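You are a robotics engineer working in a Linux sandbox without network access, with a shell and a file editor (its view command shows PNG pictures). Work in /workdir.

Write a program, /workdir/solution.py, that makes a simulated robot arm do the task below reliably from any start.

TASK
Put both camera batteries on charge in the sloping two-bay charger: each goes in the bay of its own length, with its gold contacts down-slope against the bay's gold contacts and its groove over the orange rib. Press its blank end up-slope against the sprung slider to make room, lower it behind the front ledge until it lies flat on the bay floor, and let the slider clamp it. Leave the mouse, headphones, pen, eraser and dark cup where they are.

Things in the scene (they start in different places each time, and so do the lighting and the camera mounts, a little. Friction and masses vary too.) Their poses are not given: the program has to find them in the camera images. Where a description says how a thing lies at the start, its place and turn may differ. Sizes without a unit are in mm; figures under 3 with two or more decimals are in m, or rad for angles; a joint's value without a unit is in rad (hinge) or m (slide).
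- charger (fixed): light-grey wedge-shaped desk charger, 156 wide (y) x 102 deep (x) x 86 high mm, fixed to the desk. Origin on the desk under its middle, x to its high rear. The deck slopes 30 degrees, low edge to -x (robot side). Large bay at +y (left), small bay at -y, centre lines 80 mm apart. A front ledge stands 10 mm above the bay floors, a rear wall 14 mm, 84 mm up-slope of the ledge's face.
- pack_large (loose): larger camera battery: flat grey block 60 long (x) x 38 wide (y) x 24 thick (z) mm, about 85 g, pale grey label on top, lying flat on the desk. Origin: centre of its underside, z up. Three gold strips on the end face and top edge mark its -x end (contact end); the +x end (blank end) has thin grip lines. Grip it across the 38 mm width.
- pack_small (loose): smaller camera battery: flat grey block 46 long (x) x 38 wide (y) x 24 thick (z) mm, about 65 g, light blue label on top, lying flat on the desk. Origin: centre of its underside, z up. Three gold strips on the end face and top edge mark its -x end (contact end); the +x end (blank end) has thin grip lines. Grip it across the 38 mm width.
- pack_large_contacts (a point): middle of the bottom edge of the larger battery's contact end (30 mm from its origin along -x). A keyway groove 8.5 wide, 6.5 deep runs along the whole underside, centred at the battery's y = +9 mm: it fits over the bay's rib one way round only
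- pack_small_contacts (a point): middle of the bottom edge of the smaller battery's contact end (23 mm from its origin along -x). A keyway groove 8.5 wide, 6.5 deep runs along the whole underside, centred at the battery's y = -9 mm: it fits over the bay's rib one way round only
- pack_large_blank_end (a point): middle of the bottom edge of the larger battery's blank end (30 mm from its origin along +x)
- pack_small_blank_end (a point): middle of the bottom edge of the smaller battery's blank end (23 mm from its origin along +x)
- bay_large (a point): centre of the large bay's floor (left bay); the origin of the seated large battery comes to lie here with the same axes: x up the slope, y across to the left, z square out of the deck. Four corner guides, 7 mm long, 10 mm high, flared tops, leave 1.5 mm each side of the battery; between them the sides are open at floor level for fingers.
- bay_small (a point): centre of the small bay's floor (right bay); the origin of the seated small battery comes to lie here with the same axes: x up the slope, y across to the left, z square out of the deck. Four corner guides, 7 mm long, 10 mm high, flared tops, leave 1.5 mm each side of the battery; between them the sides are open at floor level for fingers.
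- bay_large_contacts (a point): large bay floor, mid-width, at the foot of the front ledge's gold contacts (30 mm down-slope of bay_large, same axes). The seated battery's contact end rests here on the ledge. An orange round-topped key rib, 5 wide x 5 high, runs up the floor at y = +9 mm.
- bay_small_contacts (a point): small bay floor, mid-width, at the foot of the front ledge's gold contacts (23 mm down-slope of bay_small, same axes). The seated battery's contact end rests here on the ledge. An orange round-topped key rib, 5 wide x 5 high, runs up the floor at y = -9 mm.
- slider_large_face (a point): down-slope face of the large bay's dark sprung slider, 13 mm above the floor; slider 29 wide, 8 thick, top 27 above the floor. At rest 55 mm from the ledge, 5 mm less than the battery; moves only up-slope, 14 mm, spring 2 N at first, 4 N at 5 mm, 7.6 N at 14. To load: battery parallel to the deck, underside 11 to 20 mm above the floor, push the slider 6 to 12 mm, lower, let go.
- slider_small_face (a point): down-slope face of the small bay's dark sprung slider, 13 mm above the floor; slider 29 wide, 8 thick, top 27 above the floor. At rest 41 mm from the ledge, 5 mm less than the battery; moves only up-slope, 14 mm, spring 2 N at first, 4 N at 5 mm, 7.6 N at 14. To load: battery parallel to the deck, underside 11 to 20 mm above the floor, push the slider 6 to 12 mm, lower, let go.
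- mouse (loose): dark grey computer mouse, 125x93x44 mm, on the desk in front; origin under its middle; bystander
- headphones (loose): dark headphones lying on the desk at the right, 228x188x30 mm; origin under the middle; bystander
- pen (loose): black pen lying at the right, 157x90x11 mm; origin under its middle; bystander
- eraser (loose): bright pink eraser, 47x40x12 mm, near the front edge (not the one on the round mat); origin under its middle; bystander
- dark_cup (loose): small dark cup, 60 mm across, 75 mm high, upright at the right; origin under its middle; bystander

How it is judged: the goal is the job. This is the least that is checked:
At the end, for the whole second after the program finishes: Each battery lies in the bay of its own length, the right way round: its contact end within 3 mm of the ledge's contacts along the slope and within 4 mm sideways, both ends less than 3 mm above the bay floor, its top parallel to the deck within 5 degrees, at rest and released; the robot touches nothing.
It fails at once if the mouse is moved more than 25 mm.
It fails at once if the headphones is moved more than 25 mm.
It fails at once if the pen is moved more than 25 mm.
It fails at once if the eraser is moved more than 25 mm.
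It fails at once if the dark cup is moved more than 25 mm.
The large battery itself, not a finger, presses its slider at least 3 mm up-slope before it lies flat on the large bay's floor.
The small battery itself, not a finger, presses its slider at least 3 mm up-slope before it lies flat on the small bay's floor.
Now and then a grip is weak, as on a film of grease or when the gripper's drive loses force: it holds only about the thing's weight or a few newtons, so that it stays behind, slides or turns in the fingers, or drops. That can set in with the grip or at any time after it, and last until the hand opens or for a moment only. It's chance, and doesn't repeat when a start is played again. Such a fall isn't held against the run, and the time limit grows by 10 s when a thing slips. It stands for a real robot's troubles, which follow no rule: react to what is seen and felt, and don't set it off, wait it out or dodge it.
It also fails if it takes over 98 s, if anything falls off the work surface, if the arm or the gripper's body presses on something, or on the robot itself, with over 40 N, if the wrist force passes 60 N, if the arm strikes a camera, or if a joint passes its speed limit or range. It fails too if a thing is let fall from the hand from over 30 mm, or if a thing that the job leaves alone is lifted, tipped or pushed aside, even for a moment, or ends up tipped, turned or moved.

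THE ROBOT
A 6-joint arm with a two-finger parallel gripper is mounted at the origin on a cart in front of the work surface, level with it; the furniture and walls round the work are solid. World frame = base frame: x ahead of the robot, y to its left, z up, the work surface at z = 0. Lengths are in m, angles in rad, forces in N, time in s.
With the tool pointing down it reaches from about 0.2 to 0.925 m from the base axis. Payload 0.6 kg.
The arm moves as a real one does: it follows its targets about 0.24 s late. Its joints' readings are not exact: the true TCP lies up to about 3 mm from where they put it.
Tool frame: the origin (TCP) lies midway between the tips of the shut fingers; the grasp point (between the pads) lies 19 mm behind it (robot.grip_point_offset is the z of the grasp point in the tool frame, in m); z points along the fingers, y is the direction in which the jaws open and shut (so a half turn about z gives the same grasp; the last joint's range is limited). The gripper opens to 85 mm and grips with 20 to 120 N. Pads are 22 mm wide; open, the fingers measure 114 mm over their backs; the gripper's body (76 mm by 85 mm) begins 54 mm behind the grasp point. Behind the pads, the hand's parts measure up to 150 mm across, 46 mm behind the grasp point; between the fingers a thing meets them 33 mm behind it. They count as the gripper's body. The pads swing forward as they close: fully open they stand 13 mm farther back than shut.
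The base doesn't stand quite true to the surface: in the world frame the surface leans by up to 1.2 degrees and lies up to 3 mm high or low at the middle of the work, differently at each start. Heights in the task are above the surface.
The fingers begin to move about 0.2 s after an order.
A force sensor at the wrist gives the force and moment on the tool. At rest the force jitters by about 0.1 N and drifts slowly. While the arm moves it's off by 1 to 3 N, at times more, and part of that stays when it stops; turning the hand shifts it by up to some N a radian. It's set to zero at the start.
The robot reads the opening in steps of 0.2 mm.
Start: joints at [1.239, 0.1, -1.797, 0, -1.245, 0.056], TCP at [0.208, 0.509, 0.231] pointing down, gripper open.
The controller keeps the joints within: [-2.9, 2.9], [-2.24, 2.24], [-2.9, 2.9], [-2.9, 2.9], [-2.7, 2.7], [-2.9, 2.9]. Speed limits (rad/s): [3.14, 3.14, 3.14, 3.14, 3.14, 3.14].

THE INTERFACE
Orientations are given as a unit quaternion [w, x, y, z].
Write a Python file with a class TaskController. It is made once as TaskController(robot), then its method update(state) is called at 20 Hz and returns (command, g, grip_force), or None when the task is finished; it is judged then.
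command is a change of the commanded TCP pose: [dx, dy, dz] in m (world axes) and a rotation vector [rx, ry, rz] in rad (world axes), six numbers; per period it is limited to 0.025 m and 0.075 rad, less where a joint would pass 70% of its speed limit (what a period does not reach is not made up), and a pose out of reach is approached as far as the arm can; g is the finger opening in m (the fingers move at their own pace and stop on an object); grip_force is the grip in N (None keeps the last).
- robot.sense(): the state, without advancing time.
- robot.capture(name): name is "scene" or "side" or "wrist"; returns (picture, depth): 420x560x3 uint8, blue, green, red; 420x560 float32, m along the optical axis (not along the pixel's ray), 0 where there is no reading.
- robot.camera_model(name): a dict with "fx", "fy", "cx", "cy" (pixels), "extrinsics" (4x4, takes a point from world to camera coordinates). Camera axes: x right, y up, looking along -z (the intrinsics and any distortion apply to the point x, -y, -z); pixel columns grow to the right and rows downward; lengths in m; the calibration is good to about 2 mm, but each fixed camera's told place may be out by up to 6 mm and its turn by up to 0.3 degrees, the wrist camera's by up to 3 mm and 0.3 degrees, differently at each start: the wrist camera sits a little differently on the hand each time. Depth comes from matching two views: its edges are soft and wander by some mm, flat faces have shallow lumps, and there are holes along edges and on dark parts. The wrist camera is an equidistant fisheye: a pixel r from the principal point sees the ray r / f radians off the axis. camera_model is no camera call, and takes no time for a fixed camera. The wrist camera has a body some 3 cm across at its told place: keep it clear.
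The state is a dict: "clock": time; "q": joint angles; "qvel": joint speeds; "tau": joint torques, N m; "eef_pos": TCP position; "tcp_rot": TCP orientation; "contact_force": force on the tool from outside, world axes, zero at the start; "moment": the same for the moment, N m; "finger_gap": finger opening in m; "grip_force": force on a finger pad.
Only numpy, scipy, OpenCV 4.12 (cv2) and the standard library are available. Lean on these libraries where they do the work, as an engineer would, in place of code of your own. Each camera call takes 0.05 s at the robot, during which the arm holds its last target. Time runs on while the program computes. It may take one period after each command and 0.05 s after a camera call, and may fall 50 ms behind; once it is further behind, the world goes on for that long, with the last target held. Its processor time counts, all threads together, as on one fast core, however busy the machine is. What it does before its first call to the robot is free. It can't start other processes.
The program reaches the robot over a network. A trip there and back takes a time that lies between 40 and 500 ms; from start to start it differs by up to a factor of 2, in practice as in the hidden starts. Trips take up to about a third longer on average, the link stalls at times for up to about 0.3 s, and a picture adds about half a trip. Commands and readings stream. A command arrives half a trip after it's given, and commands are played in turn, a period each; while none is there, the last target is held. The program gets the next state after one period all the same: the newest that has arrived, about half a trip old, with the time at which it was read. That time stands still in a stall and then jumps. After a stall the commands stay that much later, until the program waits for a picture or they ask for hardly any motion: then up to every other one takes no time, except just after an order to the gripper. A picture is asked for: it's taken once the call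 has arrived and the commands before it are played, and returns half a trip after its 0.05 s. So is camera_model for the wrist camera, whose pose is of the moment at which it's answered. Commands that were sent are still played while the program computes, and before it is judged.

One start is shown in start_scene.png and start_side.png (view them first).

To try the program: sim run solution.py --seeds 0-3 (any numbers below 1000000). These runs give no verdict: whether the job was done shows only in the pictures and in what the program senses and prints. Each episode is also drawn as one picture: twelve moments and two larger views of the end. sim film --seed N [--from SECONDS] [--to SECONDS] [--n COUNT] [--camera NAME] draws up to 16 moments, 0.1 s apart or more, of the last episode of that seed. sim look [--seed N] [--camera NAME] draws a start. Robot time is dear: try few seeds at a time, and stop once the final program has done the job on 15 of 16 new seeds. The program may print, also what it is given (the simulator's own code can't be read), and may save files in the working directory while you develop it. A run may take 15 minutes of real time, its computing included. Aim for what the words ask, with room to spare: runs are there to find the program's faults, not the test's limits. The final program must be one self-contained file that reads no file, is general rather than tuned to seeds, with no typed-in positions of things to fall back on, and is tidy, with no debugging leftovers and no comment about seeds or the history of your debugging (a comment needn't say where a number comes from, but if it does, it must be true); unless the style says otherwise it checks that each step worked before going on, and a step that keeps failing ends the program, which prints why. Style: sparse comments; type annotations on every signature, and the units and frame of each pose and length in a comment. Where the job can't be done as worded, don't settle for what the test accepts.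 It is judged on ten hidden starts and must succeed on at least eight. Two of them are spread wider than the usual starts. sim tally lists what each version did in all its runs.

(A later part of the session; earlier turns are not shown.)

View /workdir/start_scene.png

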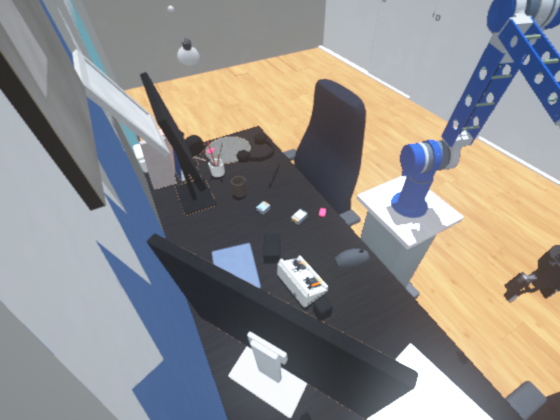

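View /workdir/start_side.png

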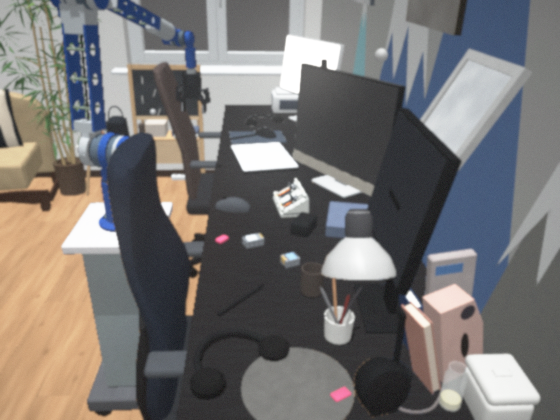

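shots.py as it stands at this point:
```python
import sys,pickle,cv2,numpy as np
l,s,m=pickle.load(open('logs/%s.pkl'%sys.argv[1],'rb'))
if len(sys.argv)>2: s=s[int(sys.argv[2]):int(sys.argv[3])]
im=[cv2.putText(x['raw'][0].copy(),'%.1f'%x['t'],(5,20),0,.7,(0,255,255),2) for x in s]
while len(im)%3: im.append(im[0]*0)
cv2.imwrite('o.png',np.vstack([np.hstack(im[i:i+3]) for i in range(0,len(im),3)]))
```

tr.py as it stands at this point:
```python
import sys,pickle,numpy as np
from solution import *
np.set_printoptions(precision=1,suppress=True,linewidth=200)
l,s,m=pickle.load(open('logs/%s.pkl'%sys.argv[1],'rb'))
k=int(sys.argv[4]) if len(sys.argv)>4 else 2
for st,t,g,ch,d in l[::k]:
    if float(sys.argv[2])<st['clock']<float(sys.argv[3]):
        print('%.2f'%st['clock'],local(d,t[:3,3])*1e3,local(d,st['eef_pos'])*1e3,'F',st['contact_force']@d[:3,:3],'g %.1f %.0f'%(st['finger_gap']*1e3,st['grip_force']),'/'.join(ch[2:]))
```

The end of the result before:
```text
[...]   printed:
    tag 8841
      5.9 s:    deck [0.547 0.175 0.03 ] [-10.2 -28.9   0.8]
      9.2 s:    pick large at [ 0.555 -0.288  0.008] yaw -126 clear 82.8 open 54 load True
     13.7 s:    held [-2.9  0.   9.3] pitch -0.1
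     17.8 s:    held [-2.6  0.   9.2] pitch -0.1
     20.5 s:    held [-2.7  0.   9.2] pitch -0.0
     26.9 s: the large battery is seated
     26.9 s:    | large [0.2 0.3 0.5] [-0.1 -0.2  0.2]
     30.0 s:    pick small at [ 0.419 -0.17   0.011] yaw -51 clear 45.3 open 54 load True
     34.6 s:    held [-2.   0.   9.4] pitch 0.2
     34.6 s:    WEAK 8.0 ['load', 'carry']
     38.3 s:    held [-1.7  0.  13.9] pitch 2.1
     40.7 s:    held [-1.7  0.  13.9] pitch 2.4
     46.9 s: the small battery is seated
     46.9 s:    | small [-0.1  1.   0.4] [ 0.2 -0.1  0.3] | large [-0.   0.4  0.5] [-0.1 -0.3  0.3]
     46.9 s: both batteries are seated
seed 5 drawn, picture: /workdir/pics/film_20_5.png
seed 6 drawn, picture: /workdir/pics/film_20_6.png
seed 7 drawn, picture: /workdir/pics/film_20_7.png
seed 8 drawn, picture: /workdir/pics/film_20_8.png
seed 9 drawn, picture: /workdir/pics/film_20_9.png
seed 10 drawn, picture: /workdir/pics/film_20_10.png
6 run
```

```bash
cd /workdir; python3 shots.py 7134 8 14; python3 tr.py 7134 39.5 45 3;python3 tr.py 0426 10.5 13.5 1
```

View /workdir/o.png

```text
39.86 [ 21.8 -40.1  23.6] [ 25.4 -40.5  24.6] F [-5.4 -0.8 -1.3] g 36.8 52 move
40.00 [ 16.7 -40.   22.1] [ 25.4 -40.5  24.6] F [-5.3 -0.7 -1.5] g 36.8 52 move
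40.16 [ 15.9 -40.   21.9] [ 25.9 -40.4  24.3] F [-5.2 -0.4  0.1] g 36.8 52 settle/wait
40.31 [ 15.9 -40.   21.9] [ 23.4 -40.6  23.4] F [-4.2 -0.7 -0.1] g 36.8 52 settle/wait
40.47 [ 15.9 -40.   21.9] [ 20.  -40.6  22.4] F [-3.3 -0.8  0.2] g 36.8 52 settle/wait
40.60 [ 15.9 -40.   21.9] [ 18.7 -40.4  22.1] F [-2.5 -0.8 -0.6] g 36.8 52 settle/wait
40.77 [ 15.9 -40.   21.9] [ 18.4 -39.8  22.3] F [-0.2 -0.4 -0.6] g 36.8 52 settle/wait
40.92 [ 15.9 -40.   21.9] [ 17.4 -39.8  22.2] F [-0.3 -0.6 -0.4] g 36.8 52 settle/wait
41.05 [ 15.9 -40.   21.9] [ 16.6 -39.9  22.1] F [-0.3 -0.6 -0.4] g 36.8 52 open/wait
41.20 [ 15.9 -40.   21.9] [ 16.3 -39.9  22. ] F [-0.2 -0.5 -0.4] g 36.8 52 open/wait
41.37 [ 15.9 -40.   21.9] [ 16.1 -40.   22. ] F [-0.3 -0.5 -0.4] g 36.8 52 open/wait
41.47 [ 15.9 -40.   21.9] [ 16.1 -40.   22. ] F [ 0.1 -0.4  0. ] g 38.2 1 open/wait
41.64 [ 15.7 -40.   26. ] [ 16.1 -40.   22. ] F [ 0.2 -0.2  0.1] g 48.8 0 move
41.80 [ 14.6 -40.   51.8] [ 16.1 -40.   22. ] F [ 0.3 -0.5  0.1] g 48.8 0 move
41.92 [ 13.8 -40.   71. ] [ 16.1 -40.1  22. ] F [ 0.3 -0.4 -0. ] g 48.8 0 move
42.08 [ 17.9 -40.   78.9] [ 15.2 -40.6  26.4] F [-0.1 -0.6 -0.4] g 48.8 0 locate/travel/move
42.24 [ 22.  -40.1  86. ] [ 14.9 -40.8  46.6] F [-0.6 -0.6 -0.2] g 48.8 0 locate/travel/move
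42.40 [ 23.2 -40.   88. ] [ 15.5 -40.1  64.6] F [-0.1 -0.4 -0.3] g 48.8 0 locate/travel/move
42.56 [ 28.3 -39.5  96.2] [ 17.4 -40.7  76.6] F [-0.6  0.1  1. ] g 61.9 0 locate/travel/move
42.71 [ 36.6 -38.7 109.7] [ 20.7 -40.5  83.4] F [-0.1 -0.3  0.3] g 82.4 0 locate/travel/move
42.85 [ 43.7 -38.  121.1] [ 22.3 -41.6  87.6] F [-0.9 -0.7 -0.1] g 85.0 0 locate/travel/move
43.01 [ 45.9 -37.8 124.6] [ 29.  -44.9  95.2] F [-0.   0.6 -0.7] g 85.0 0 locate/travel/move
43.16 [ 46.  -37.8 124.7] [ 37.2 -44.6 105.7] F [-0.  -0.6  0. ] g 85.0 0 locate/look/look/settle/wait
43.32 [ 46.  -37.8 124.7] [ 43.7 -40.8 116.2] F [ 1.4 -0.9  0.1] g 85.0 0 locate/look/look/settle/wait
43.47 [ 46.  -37.8 124.7] [ 45.6 -38.5 121.6] F [ 1.   0.1 -0.2] g 85.0 0 locate/look/look/settle/wait
43.61 [ 46.  -37.8 124.7] [ 45.5 -37.8 123.9] F [ 0.7 -0.5 -0.5] g 85.0 0 locate/look/look/settle/wait
43.76 [ 46.  -37.8 124.7] [ 45.5 -37.7 124.7] F [ 0.6 -0.3 -0.3] g 85.0 0 locate/look/look/settle/wait
43.89 [ 46.  -37.8 124.7] [ 45.6 -37.8 124.9] F [ 0.6 -0.3 -0.4] g 85.0 0 locate/look/look/settle/wait
44.42 [ 55.1 -38.4 140.7] [ 45.9 -38.  124.7] F [ 0.7 -0.7 -0.4] g 85.0 0 locate/travel/move
44.54 [ 79.1 -39.5 182.5] [ 45.9 -38.  124.7] F [ 0.6 -0.5 -0.4] g 85.0 0 locate/travel/move
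44.72 [ 88.3 -40.  198.5] [ 46.8 -38.2 127.2] F [ 1.  -0.5 -1.6] g 85.0 0 locate/travel/move
44.86 [ 88.3 -40.  198.5] [ 56.4 -38.8 144.2] F [ 0.7 -0.1 -1.1] g 85.0 0 locate/look/look/settle/wait
10.53 [  26.1 -568.4  -32.9] [  26.4 -568.4  -32.4] F [-0.3  0.3  0.5] g 54.0 0 pick/pick/settle/wait
10.59 [  26.1 -568.4  -32.9] [  26.4 -568.4  -32.5] F [-0.3  0.5  0.2] g 54.0 0 pick/pick/settle/wait
10.63 [  26.1 -568.4  -32.9] [  26.3 -568.5  -32.6] F [-0.4  0.1  0.4] g 54.0 0 pick/pick/grip/wait
10.69 [  26.1 -568.4  -32.9] [  26.3 -568.4  -32.7] F [-0.4  0.4  0.2] g 54.0 0 pick/pick/grip/wait
10.73 [  26.1 -568.4  -32.9] [  26.3 -568.4  -32.7] F [-0.2  0.2  0.1] g 54.0 0 pick/pick/grip/wait
10.79 [  26.1 -568.4  -32.9] [  26.2 -568.4  -32.8] F [-0.2  0.2  0.2] g 54.0 0 pick/pick/grip/wait
10.83 [  26.1 -568.4  -32.9] [  26.2 -568.4  -32.8] F [-0.2  0.3  0.4] g 54.0 0 pick/pick/grip/wait
10.88 [  26.1 -568.4  -32.9] [  26.2 -568.4  -32.8] F [-0.4  0.2  0.1] g 54.0 0 pick/pick/grip/wait
10.94 [  26.1 -568.4  -32.9] [  26.1 -568.4  -32.9] F [-0.3  0.2  0.1] g 54.0 0 pick/pick/grip/wait
10.98 [  26.1 -568.4  -32.9] [  26.1 -568.4  -32.9] F [-0.3  0.4  0.3] g 54.0 0 pick/pick/grip/wait
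11.03 [  26.1 -568.4  -32.9] [  26.1 -568.4  -32.9] F [-0.2  0.1 -0. ] g 51.5 0 pick/pick/grip/wait
11.08 [  26.1 -568.4  -32.9] [  26.1 -568.4  -32.9] F [-0.4  0.4  0.1] g 44.5 0 pick/pick/grip/wait
11.13 [  26.1 -568.4  -32.8] [  26.2 -568.4  -32.8] F [ 7.6  3.2 22.6] g 37.2 32 pick/pick/move
11.19 [  26.4 -568.4  -32.3] [  26.6 -568.6  -32.9] F [0.2 0.7 1.6] g 36.9 49 pick/pick/move
11.23 [  27.1 -568.4  -31.1] [  26.6 -568.6  -32.9] F [0.7 0.3 1.7] g 36.9 49 pick/pick/move
11.28 [  28.2 -568.3  -29.2] [  26.6 -568.6  -32.9] F [0.8 0.3 1.7] g 36.9 49 pick/pick/move
11.33 [  29.7 -568.3  -26.6] [  26.6 -568.6  -32.9] F [0.8 0.1 1.9] g 36.9 49 pick/pick/move
11.37 [  31.4 -568.3  -23.6] [  26.6 -568.6  -32.9] F [1.  0.2 2. ] g 36.9 49 pick/pick/move
11.37 [  33.2 -568.3  -20.5] [  26.6 -568.6  -32.9] F [1.  0.2 2. ] g 36.9 49 pick/pick/move
11.37 [  34.9 -568.3  -17.5] [  26.6 -568.6  -32.9] F [1.  0.2 2. ] g 36.9 49 pick/pick/move
11.37 [  36.4 -568.3  -14.9] [  26.6 -568.6  -32.9] F [1.  0.2 2. ] g 36.9 49 pick/pick/move
11.37 [  37.5 -568.3  -13. ] [  26.6 -568.6  -32.9] F [1.  0.2 2. ] g 36.9 49 pick/pick/move
11.64 [  38.1 -568.3  -11.8] [  25.5 -568.   -31.8] F [-0.7  0.5 -0.4] g 36.9 49 pick/pick/move
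11.69 [  38.4 -568.3  -11.3] [  25.7 -567.9  -31.3] F [-0.8  0.2 -0.4] g 36.9 49 pick/pick/move
11.73 [  38.5 -568.3  -11.2] [  26.  -567.9  -30.9] F [-0.8 -0.1 -0.5] g 36.9 49 pick/pick/move
11.78 [  37.6 -568.2  -12.5] [  26.2 -567.9  -30.4] F [-1.   0.2 -0.7] g 36.9 49 pick/pick/move/back_off
11.84 [  34.6 -568.2  -17.3] [  26.6 -567.8  -29.4] F [-1.  0. -1.] g 36.9 49 pick/pick/move/back_off
11.88 [  30.2 -568.   -24.2] [  27.2 -567.7  -28.3] F [-1.6  0.7 -0.8] g 36.9 49 pick/pick/move/back_off
11.93 [  27.2 -567.9  -29. ] [  28.2 -567.7  -26.8] F [-0.6  0.2 -1. ] g 36.9 49 pick/pick/move/back_off
11.93 [  26.3 -567.9  -30.3] [  28.2 -567.7  -26.8] F [-0.6  0.2 -1. ] g 36.9 49 pick/pick/move/back_off
12.00 [  26.4 -568.   -30.4] [  30.7 -567.8  -23.4] F [-1.1  0.4 -0.9] g 36.9 49 move
12.05 [  26.7 -568.1  -30.7] [  32.5 -567.8  -20.9] F [-1.1  0.6 -0.7] g 36.9 49 move
12.14 [  27.  -568.3  -31. ] [  35.5 -567.9  -16.8] F [-0.9  0.5 -0.4] g 36.9 49 move
12.18 [  27.1 -568.4  -31.2] [  36.3 -567.9  -15.7] F [-1.   0.2 -0.5] g 36.9 49 move
12.24 [  27.1 -568.4  -31.2] [  37.3 -567.9  -14.3] F [-0.4  0.4 -0.2] g 36.9 49 settle/wait
12.27 [  27.1 -568.4  -31.2] [  37.3 -568.   -14.3] F [-0.4  0.2 -0.7] g 36.9 49 settle/wait
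12.33 [  27.1 -568.4  -31.2] [  37.  -568.2  -15.9] F [-0.2  0.4 -0.2] g 36.9 49 settle/wait
12.38 [  27.1 -568.4  -31.2] [  35.7 -568.4  -18.8] F [-0.6  0.3 -0.2] g 36.9 49 settle/wait
12.43 [  27.1 -568.4  -31.2] [  33.2 -568.3  -21.9] F [-1.2 -0.1 -0.5] g 36.9 49 settle/wait
12.48 [  27.1 -568.4  -31.2] [  30.6 -568.1  -24.6] F [-1.5  0.2 -0.7] g 36.9 49 settle/wait
12.53 [  27.1 -568.4  -31.2] [  28.8 -567.9  -26.7] F [-1.1  0.1 -0.7] g 36.9 49 settle/wait
12.58 [  27.1 -568.4  -31.2] [  27.8 -568.   -28.2] F [-1.3 -0.1 -1.1] g 36.9 49 settle/wait
12.60 [  27.1 -568.4  -31.2] [  27.6 -568.   -28.6] F [-0.9  0.2 -1.2] g 36.9 49 settle/wait
12.68 [  27.1 -568.4  -31.2] [  27.3 -568.2  -29.9] F [-0.7  0.6 -0.8] g 36.9 49 settle/wait
12.73 [  27.1 -568.4  -31.2] [  27.3 -568.3  -30.3] F [-0.8  0.4 -0.6] g 36.9 49 settle/wait
12.76 [  27.1 -568.4  -31.2] [  27.3 -568.3  -30.4] F [-0.7  0.5 -0.5] g 36.9 49 settle/wait
12.84 [  27.1 -568.4  -31.2] [  27.3 -568.4  -30.7] F [-0.6  0.5 -0.5] g 36.9 48 settle/wait
12.87 [  27.1 -568.4  -31.2] [  27.3 -568.4  -30.8] F [-0.9  0.6 -0.5] g 37.5 19 settle/wait
12.94 [  27.1 -568.4  -31.2] [  27.3 -568.4  -30.9] F [-0.6  0.3 -0.4] g 37.8 6 settle/wait
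12.98 [  27.1 -568.4  -31.2] [  27.4 -568.5  -30.9] F [-0.2  0.7  0.4] g 37.8 6 open/wait
13.03 [  27.1 -568.4  -31.2] [  27.4 -568.5  -30.9] F [-0.3  0.8  0.5] g 37.8 6 open/wait
13.07 [  27.1 -568.4  -31.2] [  27.4 -568.5  -30.9] F [-0.3  0.6  0.4] g 37.8 6 open/wait
13.13 [  27.1 -568.4  -31.2] [  27.4 -568.5  -30.9] F [-0.1  0.6  0.9] g 37.8 6 open/wait
13.18 [  27.1 -568.4  -31.2] [  27.4 -568.5  -31. ] F [-0.2  0.4  0.9] g 37.8 6 open/wait
13.23 [  27.1 -568.4  -31.2] [  27.3 -568.6  -31. ] F [-0.2  0.6  0.8] g 37.8 6 open/wait
13.28 [  27.1 -568.4  -31.2] [  27.3 -568.6  -31.1] F [0.  0.5 0.6] g 37.8 6 open/wait
13.33 [  27.1 -568.4  -31.2] [  27.3 -568.6  -31.1] F [-0.   0.5  0.9] g 37.8 6 open/wait
13.38 [  27.1 -568.4  -31.2] [  27.3 -568.6  -31.1] F [-0.3  0.1  0.3] g 40.3 0 open/wait
13.43 [  27.1 -568.4  -31.2] [  27.1 -568.5  -31.2] F [-0.3  0.5  0.3] g 47.4 0 open/wait
13.48 [  27.5 -568.4  -30.4] [  27.1 -568.5  -31.2] F [-0.4  0.2  0.3] g 49.9 0 move
```

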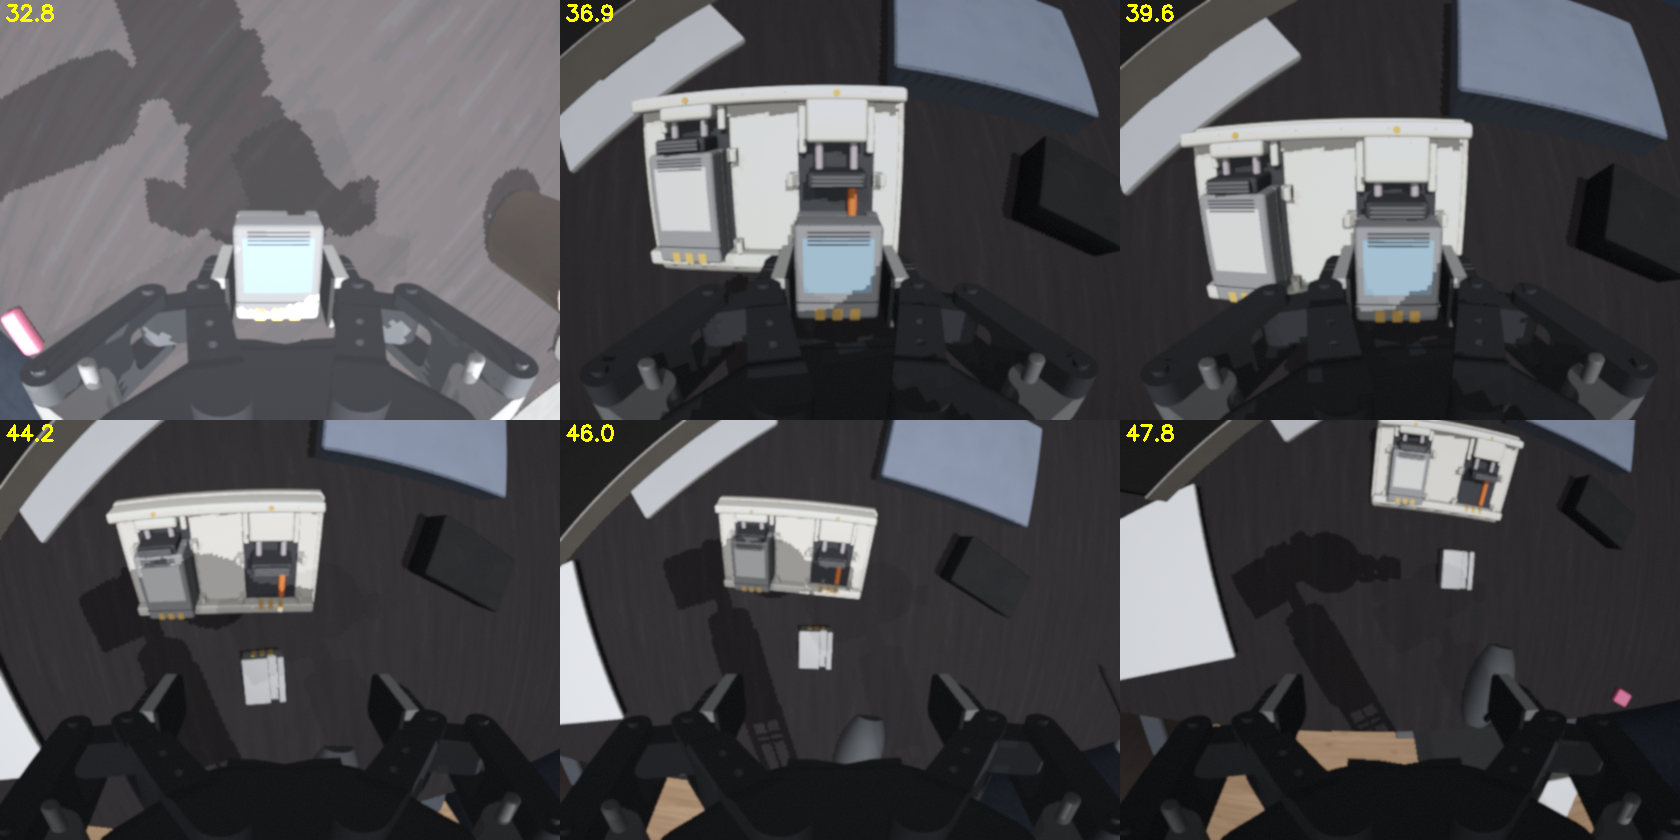

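```bash
cd /workdir; python3 tr.py 7134 31 40 4 | cut -c1-140; python3 tr.py 8841 33.5 36 2| cut -c1-140
```

```text
31.21 [ -41.7 -456.     3.4] [ -41.2 -456.3    3.4] F [ 2.8 -0.9  0.6] g 36.9 49 pick/pick/move
31.40 [ -38.2 -456.     9.6] [ -41.2 -456.3    3.3] F [ 1.8 -0.   2.2] g 36.9 49 pick/pick/move
31.61 [ -31.6 -456.1   21.3] [ -41.2 -456.3    3.3] F [ 2.3 -0.3  1.4] g 36.9 49 pick/pick/move
31.82 [ -29.5 -456.1   25. ] [ -41.1 -455.3    7.9] F [-0.3 -0.1 -1.2] g 36.9 49 pick/pick/move
31.98 [ -29.5 -456.1   25. ] [ -35.  -455.4   16.4] F [ 0.2 -0.2 -1. ] g 36.9 49 pick/pick/look_in_hand/look_in_hand/look/look/settle/wait
32.20 [ -29.5 -456.1   25. ] [ -30.2 -455.7   23.2] F [-0.  -0.1 -1. ] g 37.7 16 pick/pick/look_in_hand/look_in_hand/look/look/settle/wait
32.41 [ -29.5 -456.1   25. ] [ -29.8 -455.9   24.5] F [-0.1 -0.2 -1. ] g 37.7 16 pick/pick/look_in_hand/look_in_hand/look/look/settle/wait
32.98 [ -14.  -456.2   51.8] [ -29.5 -456.2   25. ] F [-0.2 -0.2 -0.9] g 37.7 16 load/carry/travel/move
33.17 [   8.6 -456.4   90.9] [ -29.4 -456.2   25.3] F [-0.2 -0.3 -1.5] g 37.7 16 load/carry/travel/move
33.34 [   9.4 -452.1   92. ] [ -23.4 -456.    37.7] F [-1.   0.1 -1.8] g 37.7 16 load/carry/travel/move
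33.55 [  10.7 -412.1   91.4] [   0.2 -456.9   74. ] F [ 0.2 -0.7  0.6] g 37.7 16 load/carry/travel/move
33.77 [  12.9 -344.9   90.4] [   8.3 -454.1   89.2] F [ 0.3 -1.5 -1. ] g 37.7 16 load/carry/travel/move
33.94 [  15.2 -276.3   89.4] [   9.5 -432.5   90.4] F [ 0.1 -1.8 -0.6] g 37.7 16 load/carry/travel/move
34.15 [  17.5 -208.1   88.5] [  12.3 -376.8   89.8] F [-0.1  0.6 -0.2] g 37.7 16 load/carry/travel/move
34.38 [  19.6 -145.9   87.6] [  14.5 -320.3   89.3] F [-0.7 -1.1 -0.4] g 37.7 16 load/carry/travel/move
34.57 [ 21.2 -96.5  86.9] [  16.8 -261.5   88. ] F [-0.4  0.  -0.7] g 37.7 16 load/carry/travel/move
34.77 [ 22.5 -57.5  86.3] [  18.8 -194.7   86.9] F [ 0.6 -1.2 -1. ] g 37.7 16 load/carry/travel/move
34.97 [ 23.1 -40.9  86.1] [  19.9 -140.5   86.1] F [-1.3  0.6 -0.6] g 37.7 16 load/carry/travel/move
35.17 [ 18.1 -40.1  77.4] [ 21.6 -91.6  86.2] F [-0.2  0.3 -1.2] g 37.7 16 load/carry/travel/move
35.37 [  7.5 -40.   58.7] [ 22.4 -58.7  86.4] F [-0.5  0.7  0. ] g 37.7 16 load/move
35.58 [  7.5 -40.   45.8] [ 22.4 -43.7  85.3] F [-0.5 -0.6  0.6] g 37.7 16 load/move
35.77 [  7.5 -40.   37. ] [ 14.  -41.2  69.9] F [-0.9 -0.1 -1. ] g 37.7 16 load/move
35.97 [  7.5 -40.   37. ] [  8.8 -40.   57.4] F [ 0.  -0.5 -0.5] g 37.7 16 load/look_at_bay/look_in_hand/look_in_hand/look/look/settle/wait
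36.17 [  7.5 -40.   37. ] [  7.2 -40.2  43.8] F [-0.5 -0.2 -1.2] g 37.7 16 load/look_at_bay/look_in_hand/look_in_hand/look/look/settle/wait
36.37 [  7.5 -40.   37. ] [  7.3 -40.3  38.4] F [-0.3 -0.5 -0.8] g 37.7 16 load/look_at_bay/look_in_hand/look_in_hand/look/look/settle/wait
36.57 [  7.5 -40.   37. ] [  7.6 -40.1  37.5] F [-0.3 -0.3 -0.7] g 37.7 16 load/look_at_bay/look_in_hand/look_in_hand/look/look/settle/wait
37.19 [  7.8 -39.9  35.1] [  6.7 -40.   37.2] F [-0.3 -0.4 -0.7] g 37.7 16 load/move
37.19 [ 11.1 -40.   28.6] [  6.7 -40.   37.2] F [-0.3 -0.4 -0.7] g 37.7 16 load/move
37.58 [ 12.9 -40.   25.1] [  6.8 -40.   36.9] F [-0.1 -0.6 -0.7] g 37.7 16 load/move
37.81 [ 13.2 -40.   25. ] [  8.1 -40.   34.7] F [-0.5 -0.2 -0.4] g 37.7 16 load/move
38.00 [ 16. -40.  25.] [ 10.6 -40.1  29.5] F [-0.2 -0.1 -0.6] g 37.7 16 load/move
38.19 [ 20.6 -40.   25. ] [ 12.2 -40.3  26.1] F [-0.4 -0.5 -0.7] g 37.7 16 load/move
38.41 [ 24.6 -40.   25. ] [ 13.8 -40.1  25.3] F [-0.3 -0.3 -0.9] g 37.7 16 load/move
38.58 [ 25.9 -40.   25. ] [ 16.5 -40.   25.2] F [-0.7 -0.6 -0.4] g 37.7 16 load/move
38.81 [ 25.9 -40.   25. ] [ 19.9 -40.4  24.8] F [-3.5 -0.2 -0.1] g 36.8 52 load/look_at_bay/look_in_hand/look_in_hand/look/look/settle/wait
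38.98 [ 25.9 -40.   25. ] [ 22.8 -40.4  24.8] F [-4.3 -0.3  0.1] g 36.8 52 load/look_at_bay/look_in_hand/look_in_hand/look/look/settle/wait
39.21 [ 25.9 -40.   25. ] [ 24.6 -40.4  24.8] F [-5.  -0.3 -0.2] g 36.8 52 load/look_at_bay/look_in_hand/look_in_hand/look/look/settle/wait
39.82 [ 23.6 -40.1  24.1] [ 25.4 -40.5  24.6] F [-5.6 -0.8 -1.7] g 36.8 52 move
33.54 [ -56.5 -359.4   38.9] [ -67.3 -358.9   23. ] F [-0.2  0.1 -1.2] g 36.9 48 pick/pick/look_in_hand/look_in_hand/look/look/settle/wait
33.63 [ -56.5 -359.4   38.9] [ -64.  -359.    27.6] F [ 0.6  0.2 -0.9] g 36.9 48 pick/pick/look_in_hand/look_in_hand/look/look/settle/wait
33.71 [ -56.5 -359.4   38.9] [ -61.1 -359.1   31.3] F [ 0.5  0.3 -0.9] g 36.9 48 pick/pick/look_in_hand/look_in_hand/look/look/settle/wait
33.84 [ -56.5 -359.4   38.9] [ -57.9 -359.1   36. ] F [ 0.5 -0.2 -1.2] g 36.9 48 pick/pick/look_in_hand/look_in_hand/look/look/settle/wait
33.93 [ -56.5 -359.4   38.9] [ -57.1 -359.1   37.5] F [ 0.4  0.5 -1.1] g 36.9 48 pick/pick/look_in_hand/look_in_hand/look/look/settle/wait
34.02 [ -56.5 -359.4   38.9] [ -56.9 -359.1   38.1] F [ 0.4  0.1 -1.2] g 36.9 48 pick/pick/look_in_hand/look_in_hand/look/look/settle/wait
34.08 [ -56.5 -359.4   38.9] [ -56.9 -359.1   38.4] F [ 0.5  0.2 -1.1] g 36.9 48 pick/pick/look_in_hand/look_in_hand/look/look/settle/wait
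34.23 [ -55.8 -359.4   40. ] [ -56.7 -359.1   38.7] F [ 0.4  0.4 -1. ] g 36.9 48 load/carry/travel/move
34.65 [ -48.  -359.5   53.6] [ -56.5 -359.3   38.9] F [ 0.5 -0.1 -1.1] g 37.8 8 load/carry/travel/move
34.79 [ -33.  -359.8   79.6] [ -56.5 -359.4   38.9] F [ 0.6  0.1 -1.2] g 36.6 51 load/carry/travel/move
34.87 [ -20.6 -360.1  101. ] [ -56.5 -359.4   38.9] F [ 0.5  0.1 -1.3] g 36.6 51 load/carry/travel/move
34.95 [ -17.4 -360.1  106.7] [ -56.4 -359.4   39.5] F [-0.1  0.3 -1.4] g 36.6 51 load/carry/travel/move
35.09 [ -17.2 -358.7  106.6] [ -51.6 -359.4   49.5] F [ 0.1 -0.4 -2.2] g 36.6 51 load/carry/travel/move
35.19 [ -16.1 -350.4  106.1] [ -41.1 -359.7   66.2] F [-0.1 -0.5 -0.2] g 36.6 51 load/carry/travel/move
35.29 [ -13.6 -330.6  104.8] [ -29.1 -360.1   84.2] F [ 0.5  0.5 -0.9] g 36.6 51 load/carry/travel/move
35.39 [  -9.8 -301.   102.9] [ -21.5 -360.2   96.3] F [ 0.9  0.4 -0.6] g 36.6 51 load/carry/travel/move
35.48 [  -5.5 -267.5  100.8] [ -19.  -359.6  101.7] F [ 0.6  0.  -1.1] g 36.6 51 load/carry/travel/move
35.58 [  -1.2 -233.9   98.7] [ -17.4 -356.   103.9] F [ 1.  -0.9 -1.1] g 36.6 51 load/carry/travel/move
35.68 [   3.2 -200.2   96.6] [ -15.3 -344.   104.2] F [ 0.5 -0.5 -0.9] g 36.6 51 load/carry/travel/move
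35.78 [   7.5 -166.6   94.5] [ -12.4 -324.1  103.2] F [ 0.5 -0.8 -2.4] g 36.6 51 load/carry/travel/move
35.88 [  11.8 -132.9   92.4] [  -8.8 -300.   101.6] F [ 0.6 -1.1 -2.4] g 36.6 51 load/carry/travel/move
35.99 [ 16.1 -99.5  90.2] [  -3.8 -264.8   99.3] F [ 0.7  0.4 -0.7] g 36.6 51 load/carry/travel/move
```

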